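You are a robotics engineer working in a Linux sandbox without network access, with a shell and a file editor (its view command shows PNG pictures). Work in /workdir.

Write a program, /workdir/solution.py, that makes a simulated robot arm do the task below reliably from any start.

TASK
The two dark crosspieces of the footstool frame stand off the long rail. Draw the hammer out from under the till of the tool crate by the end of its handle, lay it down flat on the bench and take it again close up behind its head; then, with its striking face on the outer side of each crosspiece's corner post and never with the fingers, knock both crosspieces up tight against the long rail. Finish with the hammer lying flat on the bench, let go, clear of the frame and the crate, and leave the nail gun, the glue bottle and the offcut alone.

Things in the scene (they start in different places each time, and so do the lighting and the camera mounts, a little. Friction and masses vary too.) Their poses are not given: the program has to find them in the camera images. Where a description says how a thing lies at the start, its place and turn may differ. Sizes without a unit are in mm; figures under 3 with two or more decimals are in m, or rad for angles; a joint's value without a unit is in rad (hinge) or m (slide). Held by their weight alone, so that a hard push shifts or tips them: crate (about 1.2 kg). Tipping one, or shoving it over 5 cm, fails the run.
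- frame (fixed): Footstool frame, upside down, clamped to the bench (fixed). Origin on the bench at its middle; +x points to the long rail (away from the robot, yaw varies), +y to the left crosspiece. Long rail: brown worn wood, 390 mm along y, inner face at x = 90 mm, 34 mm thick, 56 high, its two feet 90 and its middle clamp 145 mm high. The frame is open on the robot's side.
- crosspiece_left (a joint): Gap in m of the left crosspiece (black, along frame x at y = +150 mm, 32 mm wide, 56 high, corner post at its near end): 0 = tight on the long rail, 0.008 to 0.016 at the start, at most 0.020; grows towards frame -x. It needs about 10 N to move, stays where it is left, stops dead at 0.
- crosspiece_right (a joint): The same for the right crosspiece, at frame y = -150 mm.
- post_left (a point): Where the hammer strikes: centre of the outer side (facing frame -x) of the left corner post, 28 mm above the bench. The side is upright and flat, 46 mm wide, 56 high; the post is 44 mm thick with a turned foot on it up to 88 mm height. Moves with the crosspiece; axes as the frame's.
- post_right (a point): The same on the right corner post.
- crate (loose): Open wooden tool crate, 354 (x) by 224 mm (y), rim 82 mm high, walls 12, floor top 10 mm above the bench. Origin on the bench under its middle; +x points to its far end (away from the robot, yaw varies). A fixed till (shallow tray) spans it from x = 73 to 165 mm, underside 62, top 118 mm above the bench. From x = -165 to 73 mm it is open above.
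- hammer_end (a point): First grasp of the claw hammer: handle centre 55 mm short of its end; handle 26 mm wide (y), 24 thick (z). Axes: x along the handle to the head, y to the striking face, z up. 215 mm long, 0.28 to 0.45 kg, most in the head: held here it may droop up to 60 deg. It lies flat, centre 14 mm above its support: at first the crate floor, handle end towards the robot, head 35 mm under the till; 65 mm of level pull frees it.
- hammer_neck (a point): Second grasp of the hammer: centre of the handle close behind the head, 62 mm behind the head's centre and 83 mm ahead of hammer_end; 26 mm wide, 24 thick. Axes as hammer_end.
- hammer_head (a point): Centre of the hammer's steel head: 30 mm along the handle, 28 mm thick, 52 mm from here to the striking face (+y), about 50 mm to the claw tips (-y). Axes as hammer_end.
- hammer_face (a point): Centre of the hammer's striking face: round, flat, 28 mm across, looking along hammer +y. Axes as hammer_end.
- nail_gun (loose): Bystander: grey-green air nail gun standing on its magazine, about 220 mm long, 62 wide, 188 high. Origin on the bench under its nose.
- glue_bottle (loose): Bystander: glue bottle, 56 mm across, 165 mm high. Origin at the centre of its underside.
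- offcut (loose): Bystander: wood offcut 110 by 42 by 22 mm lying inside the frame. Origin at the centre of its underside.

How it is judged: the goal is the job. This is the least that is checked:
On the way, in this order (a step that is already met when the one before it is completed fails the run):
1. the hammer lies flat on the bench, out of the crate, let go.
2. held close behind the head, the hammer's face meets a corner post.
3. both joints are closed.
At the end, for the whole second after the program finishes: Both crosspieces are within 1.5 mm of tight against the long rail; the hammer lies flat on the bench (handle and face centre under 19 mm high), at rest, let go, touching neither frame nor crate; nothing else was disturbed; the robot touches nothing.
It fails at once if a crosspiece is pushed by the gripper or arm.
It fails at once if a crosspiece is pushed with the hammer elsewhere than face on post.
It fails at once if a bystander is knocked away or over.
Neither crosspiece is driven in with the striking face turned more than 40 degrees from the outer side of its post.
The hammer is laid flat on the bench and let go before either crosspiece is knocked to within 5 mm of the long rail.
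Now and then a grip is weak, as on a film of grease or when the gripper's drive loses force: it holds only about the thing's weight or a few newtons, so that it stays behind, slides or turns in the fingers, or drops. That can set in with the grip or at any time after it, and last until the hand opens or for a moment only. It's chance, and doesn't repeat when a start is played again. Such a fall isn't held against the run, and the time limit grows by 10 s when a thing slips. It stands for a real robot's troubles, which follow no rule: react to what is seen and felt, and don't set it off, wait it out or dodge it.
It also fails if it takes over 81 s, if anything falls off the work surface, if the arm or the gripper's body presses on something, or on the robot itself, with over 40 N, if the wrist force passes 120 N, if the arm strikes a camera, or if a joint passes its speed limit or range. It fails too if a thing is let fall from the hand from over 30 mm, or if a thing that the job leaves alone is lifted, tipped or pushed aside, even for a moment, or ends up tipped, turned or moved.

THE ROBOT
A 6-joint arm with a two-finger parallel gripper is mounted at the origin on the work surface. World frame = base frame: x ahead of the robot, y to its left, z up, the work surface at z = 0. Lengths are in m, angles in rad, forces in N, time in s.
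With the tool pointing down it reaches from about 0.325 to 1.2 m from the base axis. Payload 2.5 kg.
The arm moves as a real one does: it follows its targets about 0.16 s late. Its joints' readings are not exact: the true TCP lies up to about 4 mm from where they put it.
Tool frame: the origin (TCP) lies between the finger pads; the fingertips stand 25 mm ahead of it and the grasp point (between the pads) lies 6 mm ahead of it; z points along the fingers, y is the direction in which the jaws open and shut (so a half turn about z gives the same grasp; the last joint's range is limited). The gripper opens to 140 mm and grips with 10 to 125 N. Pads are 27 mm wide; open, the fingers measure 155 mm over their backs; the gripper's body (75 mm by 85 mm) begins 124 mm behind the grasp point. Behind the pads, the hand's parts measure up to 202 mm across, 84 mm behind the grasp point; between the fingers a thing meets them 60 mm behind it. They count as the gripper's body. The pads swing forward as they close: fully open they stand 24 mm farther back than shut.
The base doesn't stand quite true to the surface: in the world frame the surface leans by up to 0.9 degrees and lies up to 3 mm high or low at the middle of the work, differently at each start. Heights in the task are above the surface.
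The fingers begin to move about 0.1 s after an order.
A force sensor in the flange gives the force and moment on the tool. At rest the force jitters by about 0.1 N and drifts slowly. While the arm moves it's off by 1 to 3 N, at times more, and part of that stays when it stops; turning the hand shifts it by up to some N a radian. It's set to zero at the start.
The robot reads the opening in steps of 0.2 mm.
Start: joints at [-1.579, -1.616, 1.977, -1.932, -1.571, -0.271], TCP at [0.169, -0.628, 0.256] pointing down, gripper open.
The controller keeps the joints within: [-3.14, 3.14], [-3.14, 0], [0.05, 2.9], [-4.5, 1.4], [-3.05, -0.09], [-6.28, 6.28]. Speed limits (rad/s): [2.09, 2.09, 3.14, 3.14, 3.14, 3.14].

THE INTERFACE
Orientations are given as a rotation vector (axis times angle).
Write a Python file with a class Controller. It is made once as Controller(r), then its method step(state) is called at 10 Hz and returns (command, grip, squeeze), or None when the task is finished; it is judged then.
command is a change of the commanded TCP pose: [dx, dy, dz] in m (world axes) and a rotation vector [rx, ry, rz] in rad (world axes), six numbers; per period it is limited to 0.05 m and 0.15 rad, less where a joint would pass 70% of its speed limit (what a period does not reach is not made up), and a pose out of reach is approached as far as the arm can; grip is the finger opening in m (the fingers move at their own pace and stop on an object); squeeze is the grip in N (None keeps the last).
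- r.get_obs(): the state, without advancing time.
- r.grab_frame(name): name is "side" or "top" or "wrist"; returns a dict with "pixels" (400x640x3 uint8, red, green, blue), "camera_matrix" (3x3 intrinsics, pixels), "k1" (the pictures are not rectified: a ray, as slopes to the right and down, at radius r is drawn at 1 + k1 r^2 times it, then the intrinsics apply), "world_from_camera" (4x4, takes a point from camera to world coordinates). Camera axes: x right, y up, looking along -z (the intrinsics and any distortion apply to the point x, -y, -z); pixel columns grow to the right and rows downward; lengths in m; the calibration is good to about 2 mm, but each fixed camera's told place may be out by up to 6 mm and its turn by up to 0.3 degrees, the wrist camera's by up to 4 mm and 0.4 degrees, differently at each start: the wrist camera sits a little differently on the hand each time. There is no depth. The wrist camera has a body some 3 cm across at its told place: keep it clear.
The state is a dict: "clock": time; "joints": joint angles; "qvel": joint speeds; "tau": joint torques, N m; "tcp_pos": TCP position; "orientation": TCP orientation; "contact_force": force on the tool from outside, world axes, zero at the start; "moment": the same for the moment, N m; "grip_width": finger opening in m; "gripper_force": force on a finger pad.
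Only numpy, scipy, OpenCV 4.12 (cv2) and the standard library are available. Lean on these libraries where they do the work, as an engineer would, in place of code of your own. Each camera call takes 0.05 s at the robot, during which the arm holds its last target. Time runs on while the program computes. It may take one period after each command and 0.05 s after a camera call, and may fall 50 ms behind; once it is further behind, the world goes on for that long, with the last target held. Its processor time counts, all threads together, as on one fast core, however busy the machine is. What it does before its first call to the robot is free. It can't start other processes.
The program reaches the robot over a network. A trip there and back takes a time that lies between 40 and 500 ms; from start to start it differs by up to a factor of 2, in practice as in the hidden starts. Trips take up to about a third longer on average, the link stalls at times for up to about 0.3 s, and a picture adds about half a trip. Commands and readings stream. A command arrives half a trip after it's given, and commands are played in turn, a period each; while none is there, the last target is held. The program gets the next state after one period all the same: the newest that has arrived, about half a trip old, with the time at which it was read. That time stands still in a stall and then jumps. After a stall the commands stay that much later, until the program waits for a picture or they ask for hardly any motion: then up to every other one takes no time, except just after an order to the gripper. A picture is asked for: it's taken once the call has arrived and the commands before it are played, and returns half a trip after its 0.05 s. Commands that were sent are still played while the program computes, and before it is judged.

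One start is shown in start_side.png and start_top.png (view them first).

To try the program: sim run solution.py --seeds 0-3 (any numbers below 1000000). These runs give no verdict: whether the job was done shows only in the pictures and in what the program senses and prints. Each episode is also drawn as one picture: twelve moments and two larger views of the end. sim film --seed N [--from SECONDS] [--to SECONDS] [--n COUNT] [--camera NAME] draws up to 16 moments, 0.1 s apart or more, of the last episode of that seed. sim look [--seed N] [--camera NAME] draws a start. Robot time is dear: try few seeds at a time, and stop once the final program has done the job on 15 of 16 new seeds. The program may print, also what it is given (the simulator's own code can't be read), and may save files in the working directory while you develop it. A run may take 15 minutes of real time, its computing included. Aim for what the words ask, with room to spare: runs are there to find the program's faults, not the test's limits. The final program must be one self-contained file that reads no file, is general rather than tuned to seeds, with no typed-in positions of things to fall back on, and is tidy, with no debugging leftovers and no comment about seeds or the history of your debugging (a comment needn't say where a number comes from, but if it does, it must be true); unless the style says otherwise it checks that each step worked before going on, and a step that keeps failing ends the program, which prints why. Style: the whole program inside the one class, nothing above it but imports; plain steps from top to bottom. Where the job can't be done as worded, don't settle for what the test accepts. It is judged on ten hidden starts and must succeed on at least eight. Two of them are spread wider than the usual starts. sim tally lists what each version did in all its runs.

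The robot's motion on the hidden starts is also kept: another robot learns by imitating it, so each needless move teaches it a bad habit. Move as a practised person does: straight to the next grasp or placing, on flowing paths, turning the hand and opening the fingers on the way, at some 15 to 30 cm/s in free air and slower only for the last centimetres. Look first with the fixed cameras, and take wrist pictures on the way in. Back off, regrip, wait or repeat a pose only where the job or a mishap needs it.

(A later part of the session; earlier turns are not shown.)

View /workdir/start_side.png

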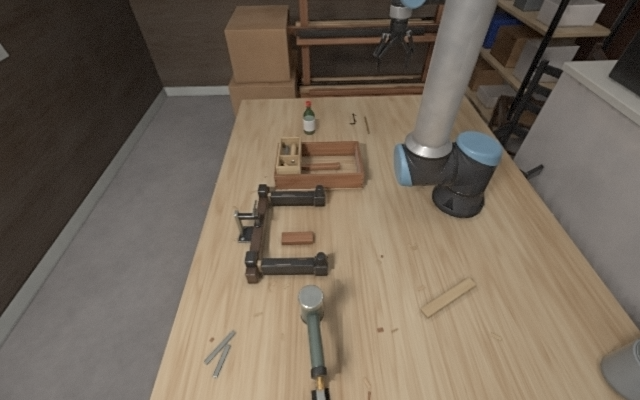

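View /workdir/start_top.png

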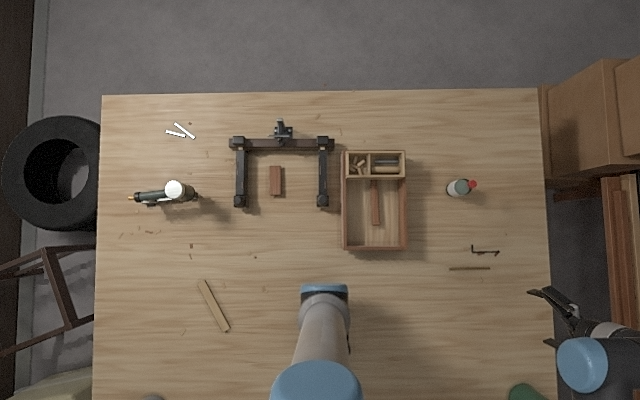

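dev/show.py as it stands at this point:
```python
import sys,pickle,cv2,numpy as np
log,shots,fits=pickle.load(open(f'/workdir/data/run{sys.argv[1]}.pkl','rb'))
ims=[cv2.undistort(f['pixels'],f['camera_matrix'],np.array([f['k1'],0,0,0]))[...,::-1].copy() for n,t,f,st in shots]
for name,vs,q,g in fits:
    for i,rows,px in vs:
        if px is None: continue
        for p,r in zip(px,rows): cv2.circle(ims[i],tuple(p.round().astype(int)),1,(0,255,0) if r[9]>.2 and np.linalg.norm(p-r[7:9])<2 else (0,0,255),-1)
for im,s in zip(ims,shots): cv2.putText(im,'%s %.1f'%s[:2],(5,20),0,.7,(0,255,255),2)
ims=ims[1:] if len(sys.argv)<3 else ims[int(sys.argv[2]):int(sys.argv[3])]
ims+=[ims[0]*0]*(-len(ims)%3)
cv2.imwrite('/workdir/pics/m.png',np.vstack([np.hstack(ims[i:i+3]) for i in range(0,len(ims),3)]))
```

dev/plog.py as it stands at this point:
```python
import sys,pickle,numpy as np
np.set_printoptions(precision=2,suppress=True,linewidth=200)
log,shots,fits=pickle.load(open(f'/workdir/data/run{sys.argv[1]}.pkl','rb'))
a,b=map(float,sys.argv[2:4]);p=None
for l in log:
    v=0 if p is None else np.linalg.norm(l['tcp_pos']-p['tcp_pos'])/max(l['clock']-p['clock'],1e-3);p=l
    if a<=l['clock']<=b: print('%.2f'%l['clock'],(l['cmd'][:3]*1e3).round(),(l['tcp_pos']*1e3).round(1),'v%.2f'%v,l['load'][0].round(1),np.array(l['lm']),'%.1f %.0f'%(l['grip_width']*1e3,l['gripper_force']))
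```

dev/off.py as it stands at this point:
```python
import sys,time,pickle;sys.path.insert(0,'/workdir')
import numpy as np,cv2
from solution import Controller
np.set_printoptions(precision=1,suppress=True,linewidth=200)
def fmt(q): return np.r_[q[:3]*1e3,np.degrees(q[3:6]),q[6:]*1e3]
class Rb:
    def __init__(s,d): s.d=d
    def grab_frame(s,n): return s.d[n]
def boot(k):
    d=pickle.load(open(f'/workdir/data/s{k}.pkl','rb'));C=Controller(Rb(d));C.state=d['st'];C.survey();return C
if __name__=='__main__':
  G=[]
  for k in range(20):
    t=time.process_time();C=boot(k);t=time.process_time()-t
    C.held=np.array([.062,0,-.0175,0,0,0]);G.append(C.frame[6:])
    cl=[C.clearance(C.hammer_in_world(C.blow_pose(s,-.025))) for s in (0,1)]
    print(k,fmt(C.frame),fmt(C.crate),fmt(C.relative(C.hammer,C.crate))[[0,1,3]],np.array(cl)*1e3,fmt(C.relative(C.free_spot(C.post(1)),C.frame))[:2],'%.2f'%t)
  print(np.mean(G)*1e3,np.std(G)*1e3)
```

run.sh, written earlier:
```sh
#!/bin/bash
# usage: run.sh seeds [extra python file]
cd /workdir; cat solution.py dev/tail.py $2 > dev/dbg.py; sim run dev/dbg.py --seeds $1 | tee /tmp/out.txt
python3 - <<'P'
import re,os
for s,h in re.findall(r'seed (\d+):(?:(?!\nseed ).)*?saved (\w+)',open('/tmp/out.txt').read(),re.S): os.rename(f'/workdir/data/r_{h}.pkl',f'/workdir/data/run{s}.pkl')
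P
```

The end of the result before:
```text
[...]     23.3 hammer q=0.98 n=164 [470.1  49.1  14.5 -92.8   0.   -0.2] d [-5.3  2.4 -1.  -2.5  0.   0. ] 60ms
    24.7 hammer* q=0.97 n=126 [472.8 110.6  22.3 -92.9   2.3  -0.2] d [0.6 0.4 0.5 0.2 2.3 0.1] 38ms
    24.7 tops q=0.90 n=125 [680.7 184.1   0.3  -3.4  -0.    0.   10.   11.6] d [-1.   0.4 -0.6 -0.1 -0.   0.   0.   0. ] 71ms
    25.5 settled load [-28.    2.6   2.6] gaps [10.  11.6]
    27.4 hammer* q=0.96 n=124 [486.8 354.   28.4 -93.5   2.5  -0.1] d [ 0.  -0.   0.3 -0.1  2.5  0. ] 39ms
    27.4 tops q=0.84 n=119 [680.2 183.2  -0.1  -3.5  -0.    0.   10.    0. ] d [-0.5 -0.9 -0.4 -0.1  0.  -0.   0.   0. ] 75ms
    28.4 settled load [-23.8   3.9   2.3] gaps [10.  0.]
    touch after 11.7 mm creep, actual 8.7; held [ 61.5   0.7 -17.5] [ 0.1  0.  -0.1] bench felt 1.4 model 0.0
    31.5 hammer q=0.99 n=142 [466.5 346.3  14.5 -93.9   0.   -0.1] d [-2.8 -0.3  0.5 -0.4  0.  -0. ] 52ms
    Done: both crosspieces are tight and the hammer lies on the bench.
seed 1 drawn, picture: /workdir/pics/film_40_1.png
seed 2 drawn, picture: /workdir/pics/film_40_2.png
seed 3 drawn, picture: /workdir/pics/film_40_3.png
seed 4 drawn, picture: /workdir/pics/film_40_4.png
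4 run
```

```bash
cd /workdir; python3 dev/show.py 3 5 11; cp pics/m.png pics/m2.png; python3 dev/show.py 4 7 13; python3 dev/plog.py 2 17 19.3
```

View /workdir/pics/m2.png

View /workdir/pics/m.png

```text
17.00 [470. 156. 101.] [472.1 146.  119.6] v0.05 [-0.4  6.4 17.9] [] 22.0 122
17.10 [470. 158.  95.] [472.  147.5 117.3] v0.03 [-1.1  5.9 18.7] [] 22.0 122
17.20 [470. 161.  90.] [471.9 149.9 113.4] v0.05 [-1.   5.1 17.1] [] 22.0 122
17.30 [470. 162.  84.] [471.8 152.5 108.5] v0.06 [-0.5  5.5 17.1] [] 22.0 122
17.40 [470. 164.  78.] [471.6 155.1 103.3] v0.06 [-0.6  5.1 15. ] [] 21.8 122
17.50 [470. 166.  73.] [471.4 157.6  97.9] v0.06 [-0.2  4.3 15.6] [] 21.8 122
17.60 [470. 167.  67.] [471.2 159.8  92.3] v0.06 [ 0.3  4.4 16.9] [] 21.8 122
17.70 [470. 168.  61.] [471.1 161.9  86.7] v0.06 [ 0.1  4.1 13.2] [] 21.8 122
17.80 [469. 169.  55.] [470.9 163.7  81. ] v0.06 [-0.7  3.1 13.8] [] 21.8 122
17.90 [469. 169.  49.] [470.8 165.2  75.2] v0.06 [-0.7  4.  13.7] [] 21.8 122
18.00 [469. 170.  43.] [470.7 166.6  69.3] v0.06 [-0.3  4.  13.7] [] 21.8 122
18.10 [469. 170.  39.] [470.6 167.7  63.4] v0.06 [-0.6  4.7 13.3] [] 21.8 122
18.20 [469. 170.  43.] [470.5 168.5  57.5] v0.06 [-0.1  3.6 13.2] [] 21.8 122
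18.30 [469. 170.  43.] [470.5 169.1  51.5] v0.06 [-0.5  4.3 11.9] [] 21.8 122
18.40 [469. 170.  43.] [470.4 169.6  45.8] v0.06 [-0.7  3.6 12. ] [] 21.8 122
18.50 [469. 170.  43.] [470.2 169.8  42.4] v0.03 [1.5 1.  0.4] [] 25.9 9
18.60 [470. 166.  44.] [469.4 169.9  42.1] v0.01 [ 0.2 -0.1 -0.3] [] 50.3 0
18.70 [470. 157.  47.] [469.4 170.   42.4] v0.00 [ 0.3 -0.7  0.2] [] 60.0 0
18.80 [471. 142.  53.] [469.4 170.   42.6] v0.00 [ 0.4 -0.3 -0. ] [] 60.0 0
18.90 [471. 126.  58.] [469.4 169.2  42.9] v0.01 [ 0.1  0.5 -0.5] [] 60.0 0
18.97 [472. 115.  62.] [469.5 167.3  43.6] v0.03 [-0.   1.5 -0.7] [] 60.0 0
18.97 [472. 108.  65.] [469.5 167.3  43.6] v0.00 [-0.   1.5 -0.7] [] 60.0 0
```

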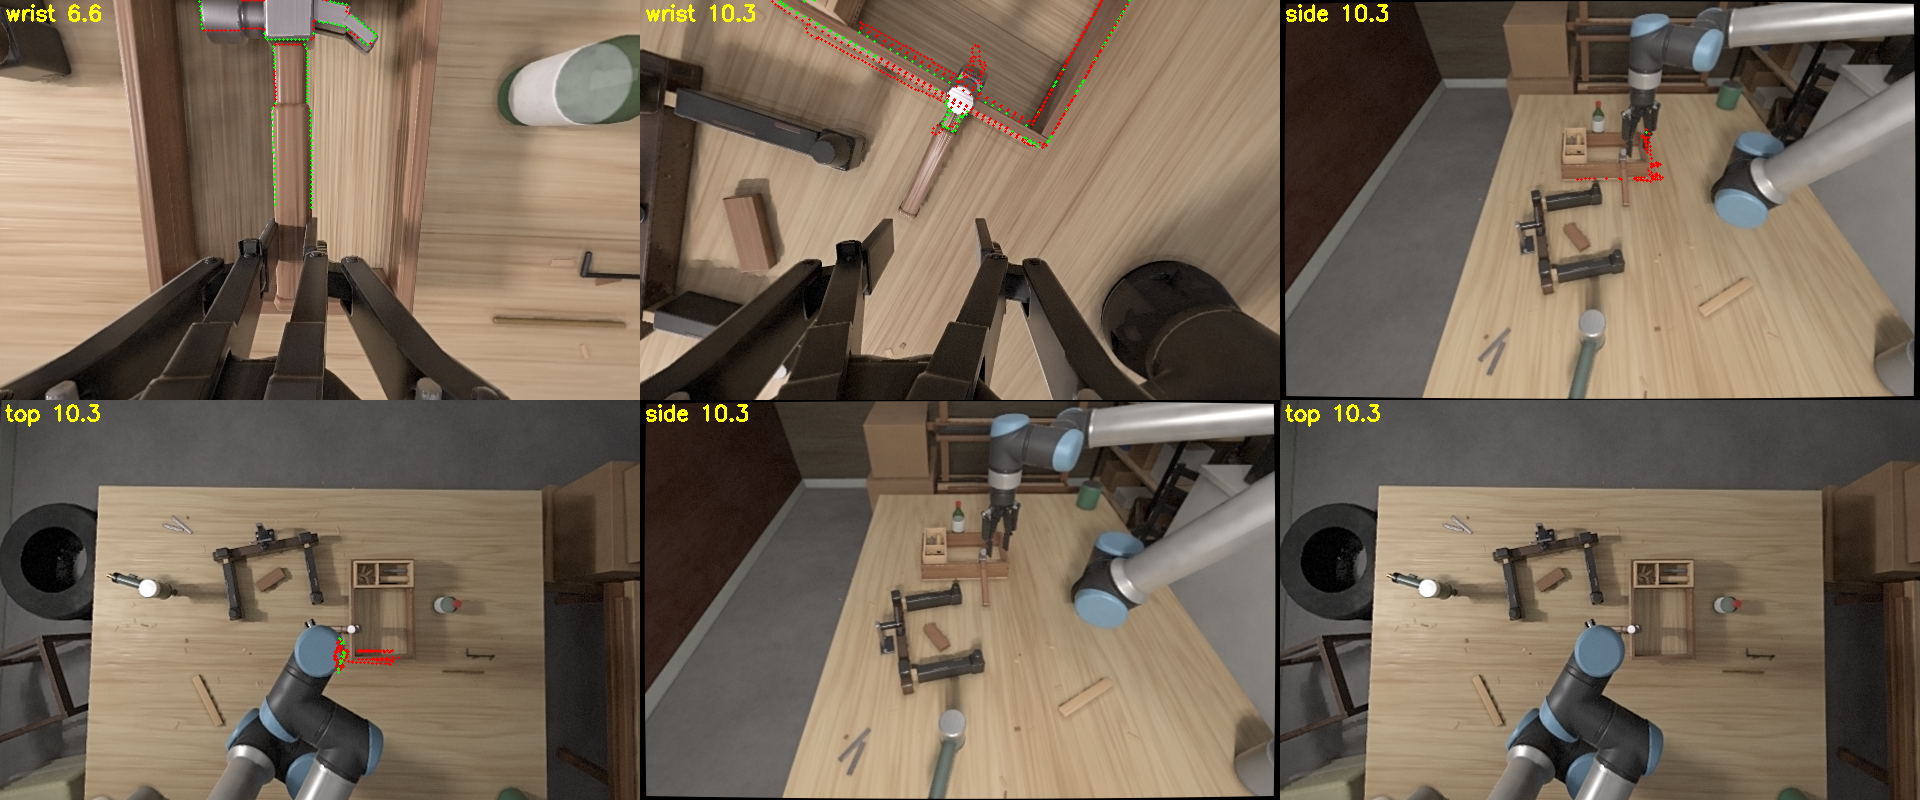

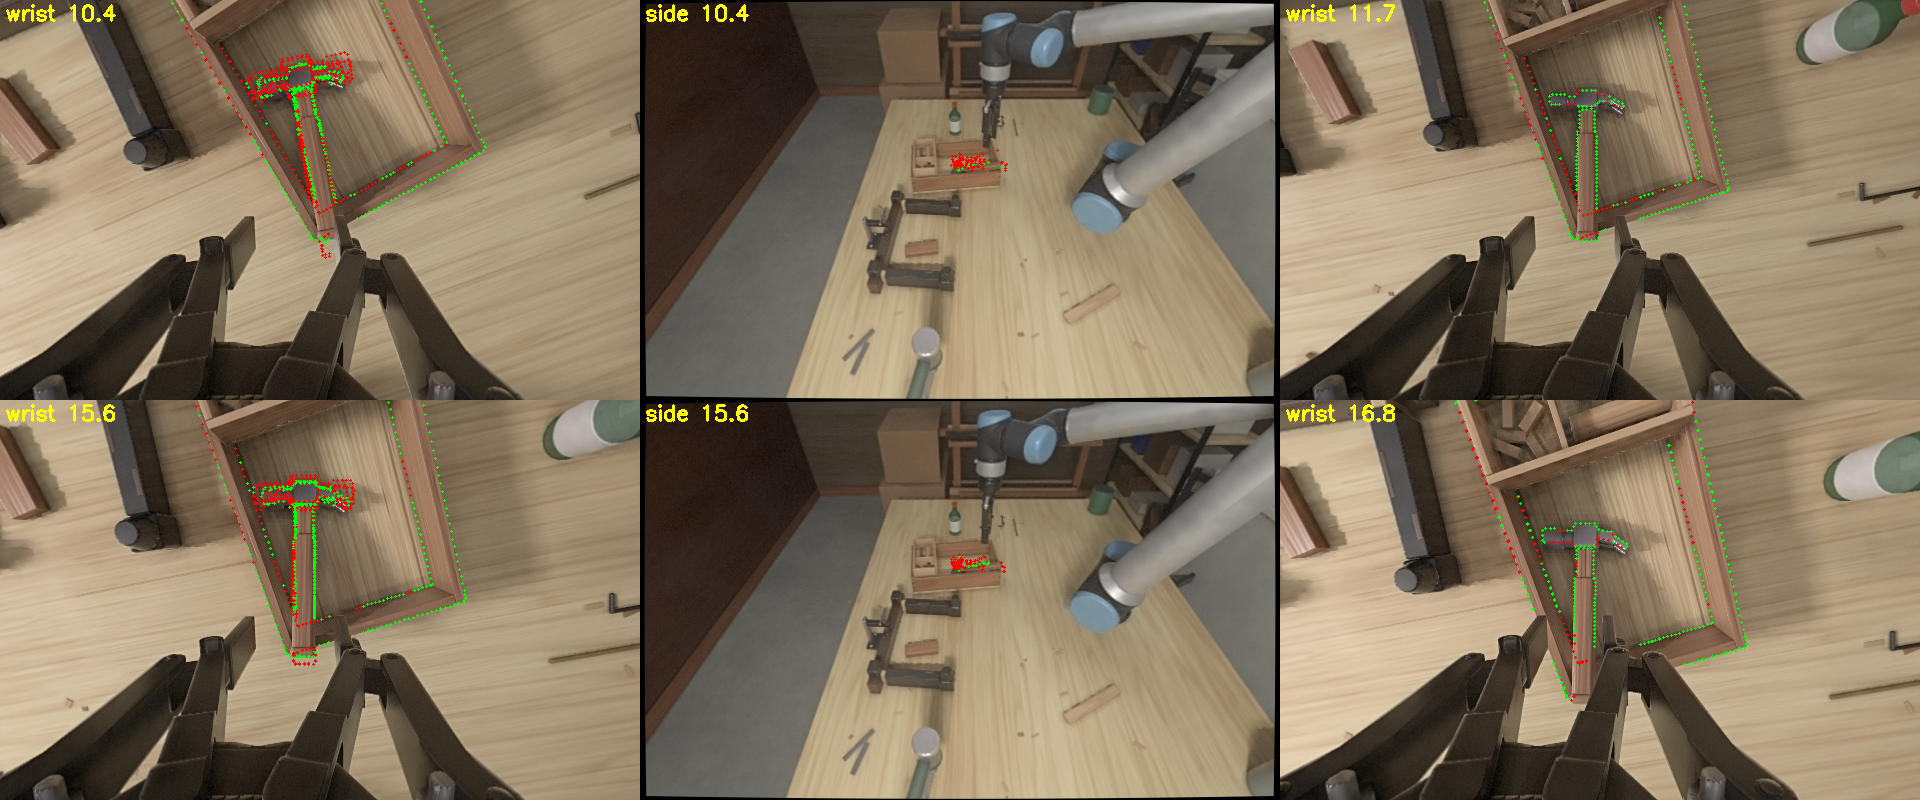

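```bash
cd /workdir; cat > dev/o4.py <<'E'
import sys;sys.path.insert(0,'/workdir/dev')
import off,numpy as np,cv2
from off import fmt
np.set_printoptions(precision=0,suppress=True,linewidth=200)
ims=[]
for s in range(20):
    C=off.boot(s);C.held=np.array([.062,0,-.0175,0,0,0])
    full=C.distances
    im=cv2.cvtColor(np.clip(full*3000,0,255).astype(np.uint8),cv2.COLOR_GRAY2BGR)
    C.distances=C.MAP_CELL*cv2.distanceTransform(1-C.bystanders,cv2.DIST_L2,5)
    gun=min(C.clearance(C.hammer_in_world(C.blow_pose(0,d))) for d in (-.025,.02))
    t=np.zeros_like(C.bystanders)
    for c in C.crate_shapes(): cv2.fillConvexPoly(t,cv2.convexHull(np.round((c[:,:2]-C.MAP_CORNER)/C.MAP_CELL).astype(np.int32)),1)
    C.distances=C.MAP_CELL*cv2.distanceTransform(1-t,cv2.DIST_L2,5)
    cr=min(C.clearance(C.hammer_in_world(C.blow_pose(1,d))) for d in (-.025,.02))
    C.distances=full
    for side in (0,1):
        for p in (C.place(C.hammer_in_world(C.blow_pose(side,0)),C.hammer_rim)[:,:2]-C.MAP_CORNER)/C.MAP_CELL: cv2.circle(im,tuple(p.round().astype(int)),1,(0,0,255),-1)
    ims.append(im.transpose(1,0,2)[::-1,::-1])
    g=C.grasp_pose(C.END)
    print(s,'gun %.0f crate %.0f reach %.0f pullreach %.0f finger %.0f'%(gun*1e3,cr*1e3,1e3*np.linalg.norm(C.blow_pose(1,-.03)[:2]),1e3*np.hypot(g[0]-.065,g[1]),1e3*C.finger_room(C.END)),fmt(C.relative(C.free_spot(C.post(1)),C.frame))[:2])
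cv2.imwrite('pics/m.png',np.vstack([np.hstack(ims[i:i+4]) for i in range(0,20,4)]))
E
python3 dev/o4.py
```

View /workdir/pics/m.png

```text
0 gun 184 crate 91 reach 448 pullreach 501 finger 32 [-207. -150.]
1 gun 158 crate 85 reach 430 pullreach 449 finger 50 [-207. -150.]
2 gun 136 crate 86 reach 487 pullreach 441 finger 45 [-208. -150.]
3 gun 195 crate 76 reach 435 pullreach 472 finger 51 [-208. -150.]
4 gun 126 crate 110 reach 484 pullreach 512 finger 59 [-206. -150.]
5 gun 165 crate 188 reach 464 pullreach 489 finger 39 [-207. -150.]
6 gun 146 crate 90 reach 420 pullreach 576 finger 41 [-209. -150.]
7 gun 107 crate 154 reach 503 pullreach 453 finger 60 [-207. -150.]
8 gun 162 crate 147 reach 399 pullreach 555 finger 54 [-205. -150.]
9 gun 152 crate 161 reach 454 pullreach 509 finger 50 [-208. -150.]
10 gun 173 crate 138 reach 422 pullreach 513 finger 47 [-205. -150.]
11 gun 100 crate 195 reach 416 pullreach 491 finger 56 [-205. -150.]
12 gun 21 crate 297 reach 394 pullreach 533 finger 52 [-210. -150.]
13 gun 78 crate 79 reach 511 pullreach 515 finger 53 [-208. -150.]
14 gun 178 crate 40 reach 457 pullreach 443 finger 41 [-206. -150.]
15 gun 81 crate 92 reach 435 pullreach 484 finger 58 [-208. -150.]
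16 gun 146 crate 161 reach 406 pullreach 445 finger 57 [-205. -150.]
17 gun 212 crate 73 reach 482 pullreach 473 finger 49 [-207. -150.]
18 gun 132 crate 109 reach 438 pullreach 518 finger 44 [-208. -150.]
19 gun 56 crate 137 reach 408 pullreach 481 finger 44 [-209. -150.]
```

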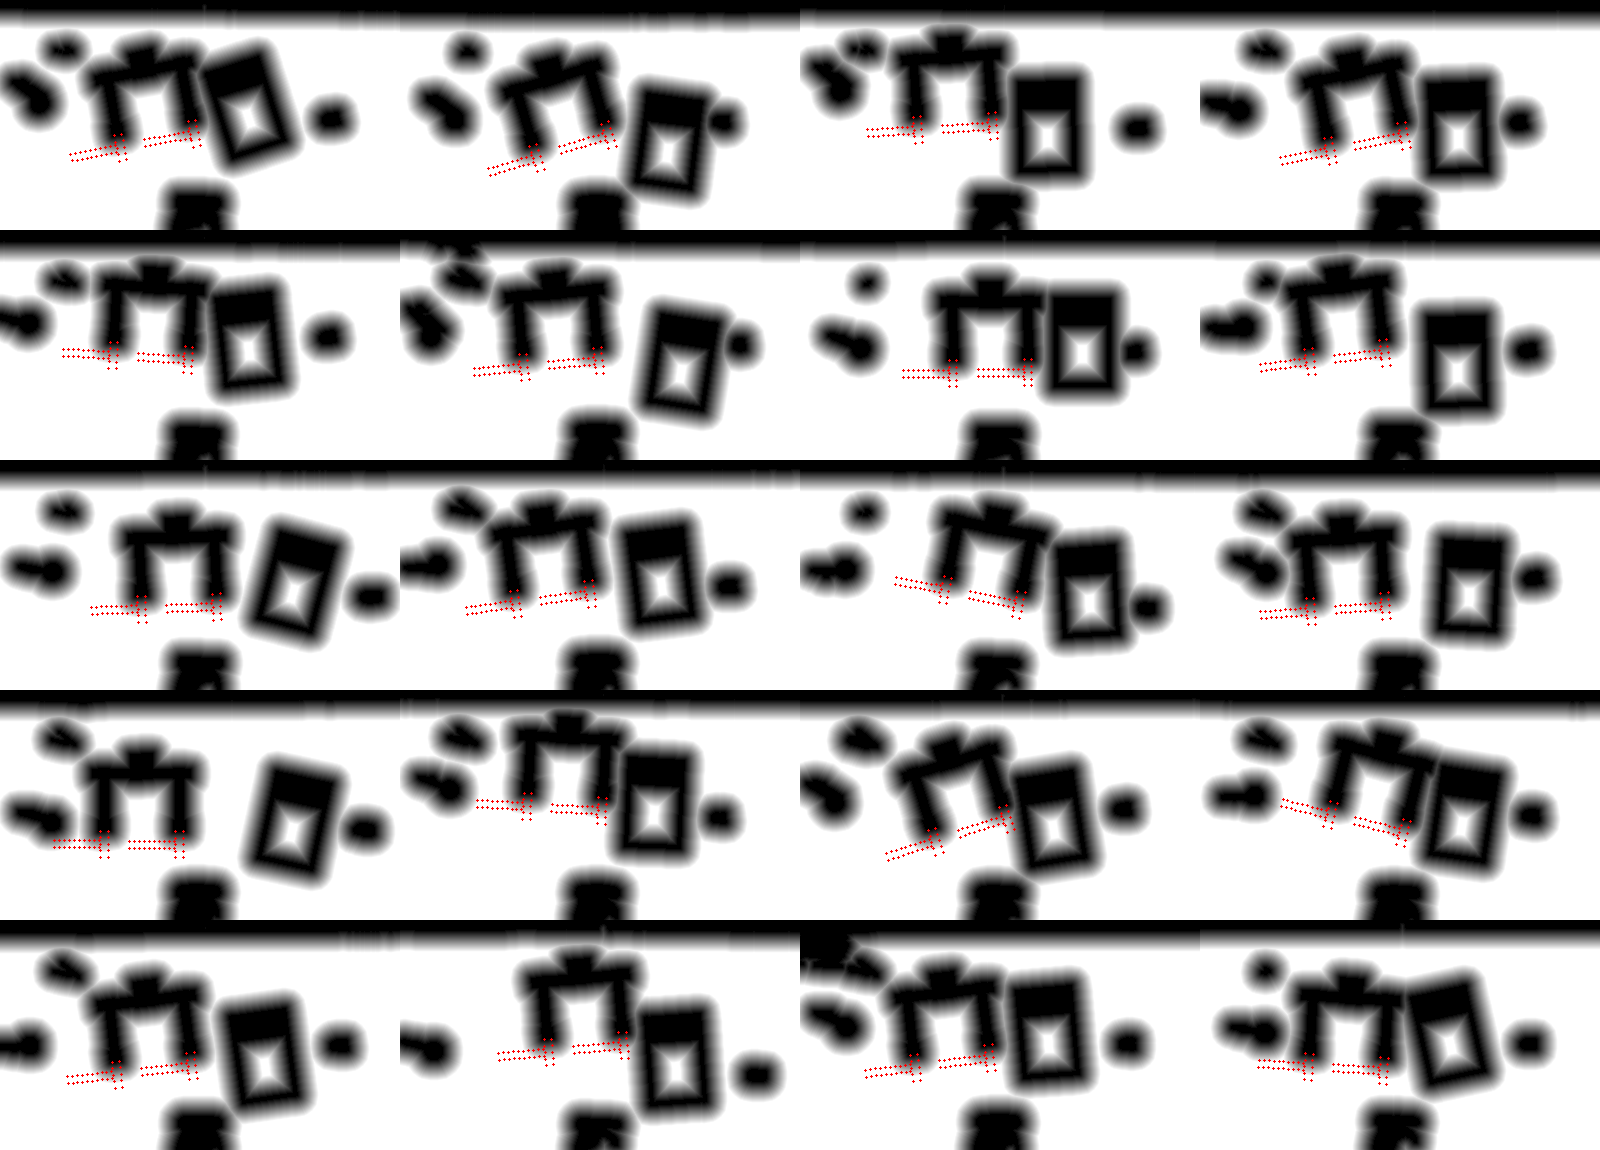

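```bash
cd /workdir && cat -n solution.py | sed -n 1,420p
```

```bash
cd /workdir && cat -n solution.py | sed -n 420,900p
```

```bash
cd /workdir && cat dev/run.sh dev/tail.py dev/o4.py dev/off.py; sim tally; ls . dev data pics
```

```text
     1	import contextlib
     2	import itertools
     3	
     4	import cv2
     5	import numpy as np
     6	from scipy.ndimage import map_coordinates, uniform_filter1d
     7	from scipy.optimize import least_squares
     8	from scipy.spatial.transform import Rotation
     9	
    10	
    11	class Controller:
    12	    """Fetches the hammer from the crate, regrips it on the bench and knocks both crosspieces tight.
    13	
    14	    The job is a generator that yields one command per period. The hand always points down, so its
    15	    pose is x, y, z, yaw. A thing's pose is x, y, z, yaw, pitch, roll (the frame adds its two gaps).
    16	    The hammer's origin is the centre of its head.
    17	    """
    18	
    19	    END, NECK = -0.145, -0.062  # the two grasps, along the hammer's x
    20	    FACE = 0.052                # striking face, along the hammer's y
    21	    LYING = 0.014               # height of the lying hammer's centre over its support
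    22	    FINGERTIPS = 0.025          # how far they stand below the TCP
    23	    OVER_HANDLE = 0.0175        # TCP over the handle's centre: the fingertips stay off the support
    24	    POST_X = -0.1125            # outer side of a tight corner post, along the frame's x
    25	    POST_YS = (0.15, -0.15)
    26	    STANDOFF = 0.025            # face to post at the start of a blow
    27	    OPENING, NARROW = 0.06, 0.042
    28	    SQUEEZE = 125
    29	    NEAREST_REACH = 0.332
    30	    TRIES = 5
    31	    CREEP = 0.01                # height over the expected support from which the hammer is lowered by feel
    32	    UP = np.array([0, 0, 1.0, 0])
    33	    MAP_CORNER, MAP_CELL, MAP_SIZE = np.array([0.1, -0.8]), 0.004, (230, 400)
    34	
    35	    class Mishap(Exception):
    36	        """A step went wrong in a way that setting the hammer down and taking it again can mend."""
    37	
    38	    class Stuck(Exception):
    39	        """The job cannot go on."""
    40	
    41	    def __init__(self, r):
    42	        cv2.setNumThreads(1)
    43	        self.robot = r
    44	        self.build_models()
    45	        self.script = self.job()
    46	        self.state = None
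    47	        self.fresh = True            # whether the state is newer than the one before
    48	        self.hand = None             # commanded hand pose
    49	        self.velocity = np.zeros(4)  # commanded change of the hand pose in the last period
    50	        self.opening, self.squeeze = self.OPENING, self.SQUEEZE
    51	        self.held = None             # the hammer's pose in the hand, while it is held
    52	        self.grasp = None            # where along the handle it is held
    53	        self.grip_width = None       # the opening at which the fingers closed on it
    54	        self.lever_moments = []
    55	        self.sensor_bias = None
    56	        self.bench_points = []       # places where the wrist camera has measured the bench's height
    57	        self.tight = [False, False]
    58	
    59	    def step(self, state):
    60	        self.fresh = self.state is None or state["clock"] > self.state["clock"]
    61	        self.state = state
    62	        try:
    63	            return next(self.script, None)
    64	        except self.Stuck as why:
    65	            print("Stopped:", why)
    66	            return None
    67	
    68	    # ------------------------------------------------------------------ the job
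    69	
    70	    def job(self):
    71	        self.survey()
    72	        yield from self.insist("fetch the hammer", self.fetch_hammer)
    73	        yield from self.insist("knock the crosspieces tight", self.knock_crosspieces)
    74	        yield from self.insist("put the hammer away", self.put_hammer_away)
    75	        print("Done: both crosspieces are tight and the hammer lies on the bench.")
    76	
    77	    def insist(self, aim, action):
    78	        """Do a step; after a mishap, set the hammer down, find it and do the step again."""
    79	        for _ in range(self.TRIES):
    80	            try:
    81	                yield from action()
    82	                return
    83	            except self.Mishap as mishap:
    84	                print(f"{self.state['clock']:.1f} s, trying to {aim}: {mishap}")
    85	                yield from self.recover()
    86	        raise self.Stuck(f"could not {aim} in {self.TRIES} tries")
    87	
    88	    def survey(self):
    89	        """Find the frame, the crate and the hammer's handle with the fixed cameras."""
    90	        turn = Rotation.from_rotvec(self.state["orientation"])
    91	        self.hand = self.tool_pose(turn.as_matrix(), self.state["tcp_pos"])
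    92	        self.start_yaw = self.hand[3]
    93	        tool = np.eye(4)
    94	        tool[:3, :3], tool[:3, 3] = turn.as_matrix(), self.state["tcp_pos"]
    95	        self.camera_from_tool = np.linalg.inv(self.robot.grab_frame("wrist")["world_from_camera"]) @ tool
    96	        top, side = self.picture("top"), self.picture("side")
    97	
    98	        ahead, yaws = (0.62, 0), np.radians(np.arange(-48, 49, 4))
    99	        x, y, yaw, _ = self.search(top, self.frame_pattern, 0.05, ahead, 0.5, yaws, cell=0.006)
   100	        self.frame, quality = self.fit([top, side], self.frame_parts, [x, y, 0, yaw, 0, 0, 0.012, 0.012],
   101	                                       [0.02, 0.02, 0.003, 0.05, 0.002, 0.002, 0.003, 0.003], (5, 3, 2))
   102	        if quality < 0.35:
   103	            raise self.Stuck("the frame is not to be seen")
   104	        self.frame[6:] = self.fit([top], self.frame_parts, self.frame,
   105	                                  [0.02, 0.02, 0.003, 0.05, 0.002, 0.002, 0.015, 0.015], (3, 2))[0][6:].clip(0.010, 0.015)
   106	        x, y, yaw, _ = self.search(top, self.crate_pattern, 0.07, ahead, 0.5, yaws, self.frame_shapes(), cell=0.006)
   107	        self.crate, quality = self.fit([top, side], self.crate_parts, [x, y, 0, yaw, 0, 0],
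   108	                                       [0.02, 0.02, 0.003, 0.05, 0.002, 0.002], (5, 3, 2), self.frame_shapes())
   109	        if quality < 0.35:
   110	            raise self.Stuck("the crate is not to be seen")
   111	
   112	        under_till = self.place(self.crate, [0.108, 0, 0.01 + self.LYING])
   113	        x, y, yaw, score = self.search(top, self.hammer_pattern, under_till[2], under_till, 0.05,
   114	                                       self.crate[3] + np.radians(np.arange(-18, 19, 3)), self.crate_shapes())
   115	        if score < 0.05:
   116	            raise self.Stuck("no hammer handle is to be seen in the crate")
   117	        self.hammer = np.array([x, y, under_till[2], yaw, 0, 0])
   118	        self.map_bystanders(top)
   119	
   120	    def fetch_hammer(self):
   121	        """Take the hammer by its end, draw it out, lift it over the rim and lay it before the frame."""
   122	        if self.lies_on_bench() and self.finger_room(self.NECK) > 0.004:
   123	            return
   124	        grasp = max(np.arange(self.END, self.NECK, 0.015), key=lambda grasp: min(self.finger_room(grasp), 0.01))
   125	        yield from self.take(grasp)
   126	        if self.in_crate(self.hammer) and abs(self.hammer[4]) < 0.1:
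   127	            yield from self.draw_from_under_till()
   128	
   129	        yield from self.glide([self.carry_pose(self.hand)], end_speed=0.12)
   130	        view = yield from self.look()
   131	        tilt = self.held[4]
   132	        self.see_hammer_in_hand(view)
   133	        if self.held[4] > tilt + 0.4:
   134	            raise self.Mishap("the hammer's head does not come up")
   135	        if self.carry_pose(self.hand)[2] > self.hand[2] + 0.008:
   136	            yield from self.glide([self.carry_pose(self.hand)], end_speed=0.12)
   137	
   138	        spot = self.free_spot(self.post(1))
   139	        yield from self.glide(self.swing_to(spot), end_speed=0.12)
   140	        view = yield from self.look()
   141	        self.see_hammer_in_hand(view)
   142	        self.see_frame(view)
   143	        yield from self.lay_down(self.free_spot(spot))
   144	
   145	    def knock_crosspieces(self):
   146	        """Take the hammer behind its head and knock the right, then the left crosspiece tight."""
   147	        yield from self.take_by_neck()
   148	        for side in (1, 0):
   149	            if not self.tight[side]:
   150	                yield from self.knock(side)
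   151	
   152	    def put_hammer_away(self):
   153	        """Lay the hammer down clear of everything, rise and see that it lies well."""
   154	        if self.held is None:
   155	            if self.lies_on_bench() and self.clearance(self.hammer) > 0.008:
   156	                return
   157	            yield from self.take_by_neck()
   158	            yield from self.travel(self.hand_for(self.free_spot(self.hammer)) + 0.015 * self.UP)
   159	        yield from self.lay_down(self.free_spot(self.hammer_in_world()))
   160	        yield from self.glide([self.hand + 0.1 * self.UP])
   161	        view = yield from self.look()
   162	        self.see_lying_hammer(view)
   163	        if not self.lies_on_bench() or self.clearance(self.hammer) < 0.008:
   164	            raise self.Mishap("the hammer does not lie flat and clear")
   165	
   166	    # ------------------------------------------------------------------ handling the hammer
   167	
   168	    def take(self, grasp):
   169	        """Come in over the hammer, look at it on the way, and close the fingers on its handle at `grasp`."""
   170	        self.opening = self.OPENING if self.finger_room(grasp) > 0.012 else self.NARROW
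   171	        self.squeeze = self.SQUEEZE
   172	        target = self.grasp_pose(grasp)
   173	        distance = np.linalg.norm((target - self.hand)[:2])
   174	        astride = self.hand[2] < target[2] + 0.03
   175	        if astride:
   176	            yield from self.glide([0.35 * self.hand + 0.65 * target + (0.003 + 0.3 * distance) * self.UP], end_speed=distance)
   177	        else:
   178	            yield from self.glide([target + 0.19 * self.UP, target + 0.14 * self.UP], end_speed=0.08, blend=0.06)
   179	        view = yield from self.look()
   180	        if self.in_crate(self.hammer) and not astride:
   181	            self.see_crate(view)
   182	            yield from self.coast()
   183	        self.see_lying_hammer(view)
   184	
   185	        target = self.grasp_pose(grasp)
   186	        over = target + min(0.05, 0.6 * (self.hand[2] - target[2])) * self.UP
   187	        yield from self.glide([over, target], speed=0.2)
   188	        yield from self.settle(0.005)
   189	        if np.linalg.norm(self.state["tcp_pos"] - target[:3]) > 0.005:
   190	            raise self.Mishap("the hand did not reach the handle")
   191	        self.learn_sensor_bias()
   192	
   193	        self.opening, closed = 0, 0
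   194	        for _ in range(15):
   195	            yield from self.hold()
   196	            closed += self.fresh and self.state["grip_width"] < 0.03
   197	            if self.state["gripper_force"] > 0.9 * self.squeeze or closed == 3:
   198	                break
   199	        self.grasp, self.grip_width, self.lever_moments = grasp, self.state["grip_width"], []
   200	        self.held = self.relative(self.hammer, self.hand)
   201	        self.held[[1, 3]] = 0
   202	        self.feel_grip()
   203	
   204	    def take_by_neck(self):
   205	        yield from self.fetch_hammer()  # moves only a hammer that a mishap has left in an awkward place
   206	        yield from self.take(self.NECK)
   207	
   208	    def draw_from_under_till(self):
   209	        """Pull level until the head is as far from the till as the handle's end is from the near wall."""
   210	        def room():
   211	            in_crate = self.relative(self.hammer_in_world(), self.crate)
   212	            xs = self.place(in_crate, self.hammer_rim)[:, 0]
   213	            return 0.073 - xs.max(), xs.min() + 0.165
   214	
   215	        to_till, to_wall = room()
   216	        if to_till > 0.008:
   217	            return
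   218	        pull = min((to_wall - to_till) / 2 + 0.002, 0.02 - to_till)
   219	        back = np.array([-np.cos(self.crate[3]), -np.sin(self.crate[3]), 0, 0])
   220	        start = self.hand + 0.004 * self.UP
   221	        yield from self.glide([start + 0.01 * back, start + pull * back], speed=0.15, blend=0.01)
   222	        yield from self.hold()
   223	        view = yield from self.look()
   224	        self.see_hammer_in_hand(view)
   225	        if room()[0] < 0.003:
   226	            raise self.Mishap("the hammer stayed behind under the till")
   227	
   228	    def carry_pose(self, hand):
   229	        """The hand pose over `hand` at which the held hammer passes over the rim and the posts."""
   230	        return np.array([*hand[:2], self.bench(self.crate) + 0.112 + self.hang(), hand[3]])
   231	
   232	    def swing_to(self, spot):
   233	        """Waypoints that turn the hammer about its head first, so that the head keeps off the frame."""
   234	        goal = self.carry_pose(self.hand_for(spot))
   235	        head, way = self.hammer_in_world(), []
   236	        for share in np.linspace(0, 1, 9)[1:]:
   237	            early = np.sin(share * np.pi / 2)
   238	            yaw = self.hand[3] + (goal[3] - self.hand[3]) * early
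   239	            xy = head[:2] + (spot[:2] - head[:2]) * [early, share ** 1.5]
   240	            way.append(self.carry_pose(self.hand_for([*xy, 0, yaw + self.held[3]])))
   241	        return [*way, goal - 0.02 * self.UP]
   242	
   243	    def lay_down(self, spot, guarded=True):
   244	        """Lower the hammer until it is felt to lie at `spot`, and let go."""
   245	        support = spot[2] - self.LYING
   246	
   247	        def just_over():
   248	            hand = self.hand_for(spot)
   249	            return np.array([*hand[:2], min(support + self.hang() + self.CREEP, self.hand[2]), hand[3]])
   250	
   251	        target = just_over()
   252	        over = target + 0.5 * (self.hand[2] - target[2]) * self.UP
   253	        yield from self.glide([over, target], speed=0.2, end_speed=0.015, guarded=guarded, until_force=8)
   254	        if abs(self.held[4]) > 0.1:
   255	            # A tilted hammer stands on its low end and turns between the pads as the hand comes down.
   256	            pivot, arc = self.place(self.held, [self.grasp, 0, 0]), []
   257	            for pitch in np.linspace(self.held[4], 0, 8)[1:]:
   258	                self.held[:3] = pivot - self.grasp * np.array([np.cos(pitch), 0, -np.sin(pitch)])
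   259	                self.held[4] = pitch
   260	                arc.append(just_over())
   261	            yield from self.glide(arc, speed=0.06, end_speed=0.015, blend=0.01, guarded=False, until_force=35)
   262	        yield from self.touch_down(support)
   263	        self.hammer = self.hammer_in_world()
   264	        self.hammer[2], self.hammer[4] = spot[2], 0
   265	        yield from self.let_go()
   266	
   267	    def touch_down(self, support):
   268	        """Creep down until the support takes the hammer's weight, or the fingertips are about to meet it."""
   269	        while self.hand[2] > support + self.FINGERTIPS - 0.001 and self.load()[0][2] < 1.5:
   270	            yield from self.send(self.hand - 0.0013 * self.fresh * self.UP)
   271	
   272	    def let_go(self):
   273	        self.held, self.opening = None, self.OPENING
   274	        pressing = self.load()[0][2] > 1.5
   275	        yield from self.send(self.hand + 0.004 * pressing * self.UP)
   276	        for _ in range(15):
   277	            yield from self.hold()
   278	            if self.state["grip_width"] > 0.036:
   279	                return
   280	        raise self.Stuck("the fingers do not open")
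   281	
   282	    def recover(self):
   283	        """Stop and set down what is still held; if it is not known where the hammer then lies, find it."""
   284	        yield from self.send(self.hand - self.velocity)
   285	        yield from self.settle()
   286	        yield from self.send(self.measured_hand())
   287	        in_fingers = self.held is not None and self.state["grip_width"] > 0.012
   288	        if self.held is not None:
   289	            self.hammer = self.hammer_in_world()
   290	            self.hammer[2], self.hammer[4] = self.support(self.hammer) + self.LYING, 0
   291	            height = self.hand[2] - self.OVER_HANDLE - self.hammer[2]
   292	            rests = height < 0.006 or height < 0.02 and self.load()[0][2] > -2
   293	            if in_fingers and not rests:
   294	                yield from self.set_down_slipped()
   295	        yield from self.let_go()
   296	        if not in_fingers or self.hand[2] > self.hammer[2] + 0.04:
   297	            yield from self.find_hammer(self.hammer)
   298	
   299	    def set_down_slipped(self):
   300	        """Lay a hammer that has slipped in the fingers down where it is or, if there is no room, before the frame."""
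   301	        view = yield from self.look()
   302	        with contextlib.suppress(self.Mishap):
   303	            self.see_hammer_in_hand(view)
   304	        spot = self.hammer_in_world()
   305	        spot[2], spot[4] = self.support(spot) + self.LYING, 0
   306	        if self.clearance(spot) < 0.004 or self.room_around(self.place(spot, self.finger_rim + (self.grasp, 0, 0))) < 0.004:
   307	            hangs_free = self.load()[0][2] < -2.2 and self.hand[2] - self.hang() > spot[2] - self.LYING + 0.005
   308	            if not hangs_free:
   309	                return
   310	            spot = self.free_spot(spot)
   311	            yield from self.travel(self.hand_for(spot) + 0.04 * self.UP, guarded=False)
   312	        if self.state["grip_width"] > 0.012:
   313	            yield from self.lay_down(spot, guarded=False)
   314	
   315	    def find_hammer(self, last_seen):
   316	        """Look for the hammer from above; it may lie either side up, or lean on the crate or the frame."""
   317	        yield from self.glide([[*self.hand[:2], self.bench(self.hand) + 0.24, self.hand[3]]], guarded=False)
   318	        yield from self.settle()
   319	        wrist, side = self.picture("wrist"), self.picture("side")
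   320	        if self.in_crate(last_seen) or self.in_crate(self.hand):
   321	            self.see_crate(wrist)
   322	        hidden = self.crate_shapes() + self.frame_shapes()
   323	        for name in ("wrist", "top"):
   324	            view = wrist if name == "wrist" else self.picture(name)
   325	            level = self.bench(last_seen) + 0.025
   326	            x, y, yaw, _ = self.search(view, self.hammer_pattern, level, last_seen, 0.3,
   327	                                       np.radians(np.arange(0, 360, 6)), hidden, cell=0.005)
   328	            flat = np.array([x, y, level, yaw, 0, 0])
   329	            axis = self.place(flat, np.linspace((0, 0, 0), (-0.2, 0, 0), 30))
   330	            if all(self.in_crate(point) for point in axis) or self.room_around(axis) > 0.004:
   331	                guesses = [(np.array([x, y, self.support(flat) + self.LYING, yaw, 0, 0]), 0.004, 0.01)]
   332	            else:
   333	                guesses = [(self.leaning(view, flat, rises), 0.02, 0.15)
   334	                           for rises in ((0, 0.07), (0, 0.14), (0.07, 0), (0.07, 0.07))]
   335	            fits = [self.fit([view, side], self.hammer_parts(roll), [*guess[:5], roll],
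   336	                             [0.015, 0.015, height_doubt, 0.1, pitch_doubt, 0.02], (12, 6, 3), hidden, head_points=0)
   337	                    for guess, height_doubt, pitch_doubt in guesses for roll in (0, np.pi)]
   338	            self.hammer, quality = max(fits, key=lambda fit: fit[1] + 0.05 * np.cos(fit[0][5] - last_seen[5]))
   339	            if quality > 0.35:
   340	                return
   341	        raise self.Stuck("the hammer is not to be found")
   342	
   343	    def leaning(self, view, flat, rises):
   344	        """The pose that looks like `flat` in a view when the head and the handle's end are raised."""
   345	        ends = self.place(flat, [[0, 0, 0], [-0.2, 0, 0]])
   346	        head, end = ends + (view["eye"] - ends) * (np.array(rises) / (view["eye"][2] - flat[2]))[:, None]
   347	        along = head - end
   348	        return np.array([*head, np.arctan2(along[1], along[0]), np.arcsin(-along[2] / np.linalg.norm(along)), 0])
   349	
   350	    # ------------------------------------------------------------------ knocking
   351	
   352	    def post(self, side):
   353	        """Centre of the outer side of a corner post."""
   354	        x, y, _ = self.place(self.frame, [self.POST_X - self.frame[6 + side], self.POST_YS[side], 0])
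   355	        return np.array([x, y, self.bench((x, y)) + 0.028])
   356	
   357	    def striking_yaw(self):
   358	        """The hammer's yaw at which its face looks along the frame's x."""
   359	        return self.frame[3] - np.pi / 2 * np.sign(np.cos(self.held[5]))
   360	
   361	    def blow_pose(self, side, depth):
   362	        """The hand pose that puts the face `depth` beyond where the post's outer side now is."""
   363	        forward = np.array([np.cos(self.frame[3]), np.sin(self.frame[3]), 0])
   364	        return self.hand_for([*(self.post(side) + (depth - self.FACE) * forward), self.striking_yaw()])
   365	
   366	    def travel(self, goal, end_speed=0.0, guarded=True):
   367	        """Carry the hammer to `goal`: low if it is already in front of the posts, else over everything."""
   368	        shares = np.linspace(0, 1, 12)[:, None]
   369	        along = [self.hammer_in_world(hand) for hand in self.hand + shares * (goal - self.hand)]
   370	        room = [self.clearance(pose) for pose in along]
   371	        if min(room) > max(min(0.012, room[0] - 0.002, room[-1] - 0.002), 0.002):
   372	            way = [np.array([*self.hand[:2], max(self.hand[2], goal[2]), self.hand[3]]), goal]
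   373	        else:
   374	            way = [self.carry_pose(self.hand), self.carry_pose(goal), goal]
   375	        yield from self.glide(way, end_speed=end_speed, guarded=guarded)
   376	
   377	    def knock(self, side):
   378	        """Strike a post until the hammer is felt to stop dead."""
   379	        ready = self.blow_pose(side, -self.STANDOFF - 0.005)
   380	        way = (ready - self.hand) * [1, 1, 0, 0]
   381	        short = 0.03 * way / max(np.linalg.norm(way), 0.06)
   382	        yield from self.travel(ready - short, end_speed=3 * np.linalg.norm(short))
   383	        for _ in range(4):
   384	            view = yield from self.look()
   385	            self.see_hammer_in_hand(view)
   386	            if abs(self.held[4]) > 0.2 or abs(self.held[3]) > 0.15 or abs(self.grasp - self.NECK) > 0.02:
   387	                raise self.Mishap("the hammer has shifted in the fingers")
   388	            if self.see_frame(view) < 0.4:
   389	                raise self.Mishap("the post is not where it should be")
   390	            ready = self.blow_pose(side, -self.STANDOFF)
   391	            yield from self.glide([ready], speed=0.15, end_speed=0.03)
   392	
   393	            gap = max(self.frame[6 + side], 0.002)
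   394	            forward = np.array([np.cos(self.frame[3]), np.sin(self.frame[3]), 0])
   395	            unloaded = self.load()[0]
   396	            stroke = self.blow_pose(side, gap + 0.007) - ready
   397	            for share in (0.3, 0.75, 1):
   398	                yield from self.send(ready + share * stroke)
   399	            yield from self.settle()
   400	            push = self.load()[0] - unloaded
   401	            resistance = -push @ forward - 0.5 * max(push[2] - 10, 0)  # less any drag on the bench
   402	            self.tight[side] = resistance > 20
   403	            self.frame[6 + side] *= resistance < 5
   404	            yield from self.glide([ready], speed=0.2, end_speed=0.08 * self.tight[side], guarded=False)
   405	            if self.tight[side]:
   406	                return
   407	            self.feel_grip()
   408	        raise self.Mishap("the crosspiece does not come up tight")
   409	
   410	    # ------------------------------------------------------------------ where things are
   411	
   412	    @staticmethod
   413	    def place(pose, points):
   414	        """World positions of points given in a thing's own frame."""
   415	        return Rotation.from_euler("ZYX", pose[3:6]).apply(points) + pose[:3]
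   416	
   417	    @staticmethod
   418	    def relative(pose, base):
   419	        """A pose as seen from an upright base pose."""
   420	        offset = Rotation.from_euler("z", -base[3]).apply(pose[:3] - base[:3])
```

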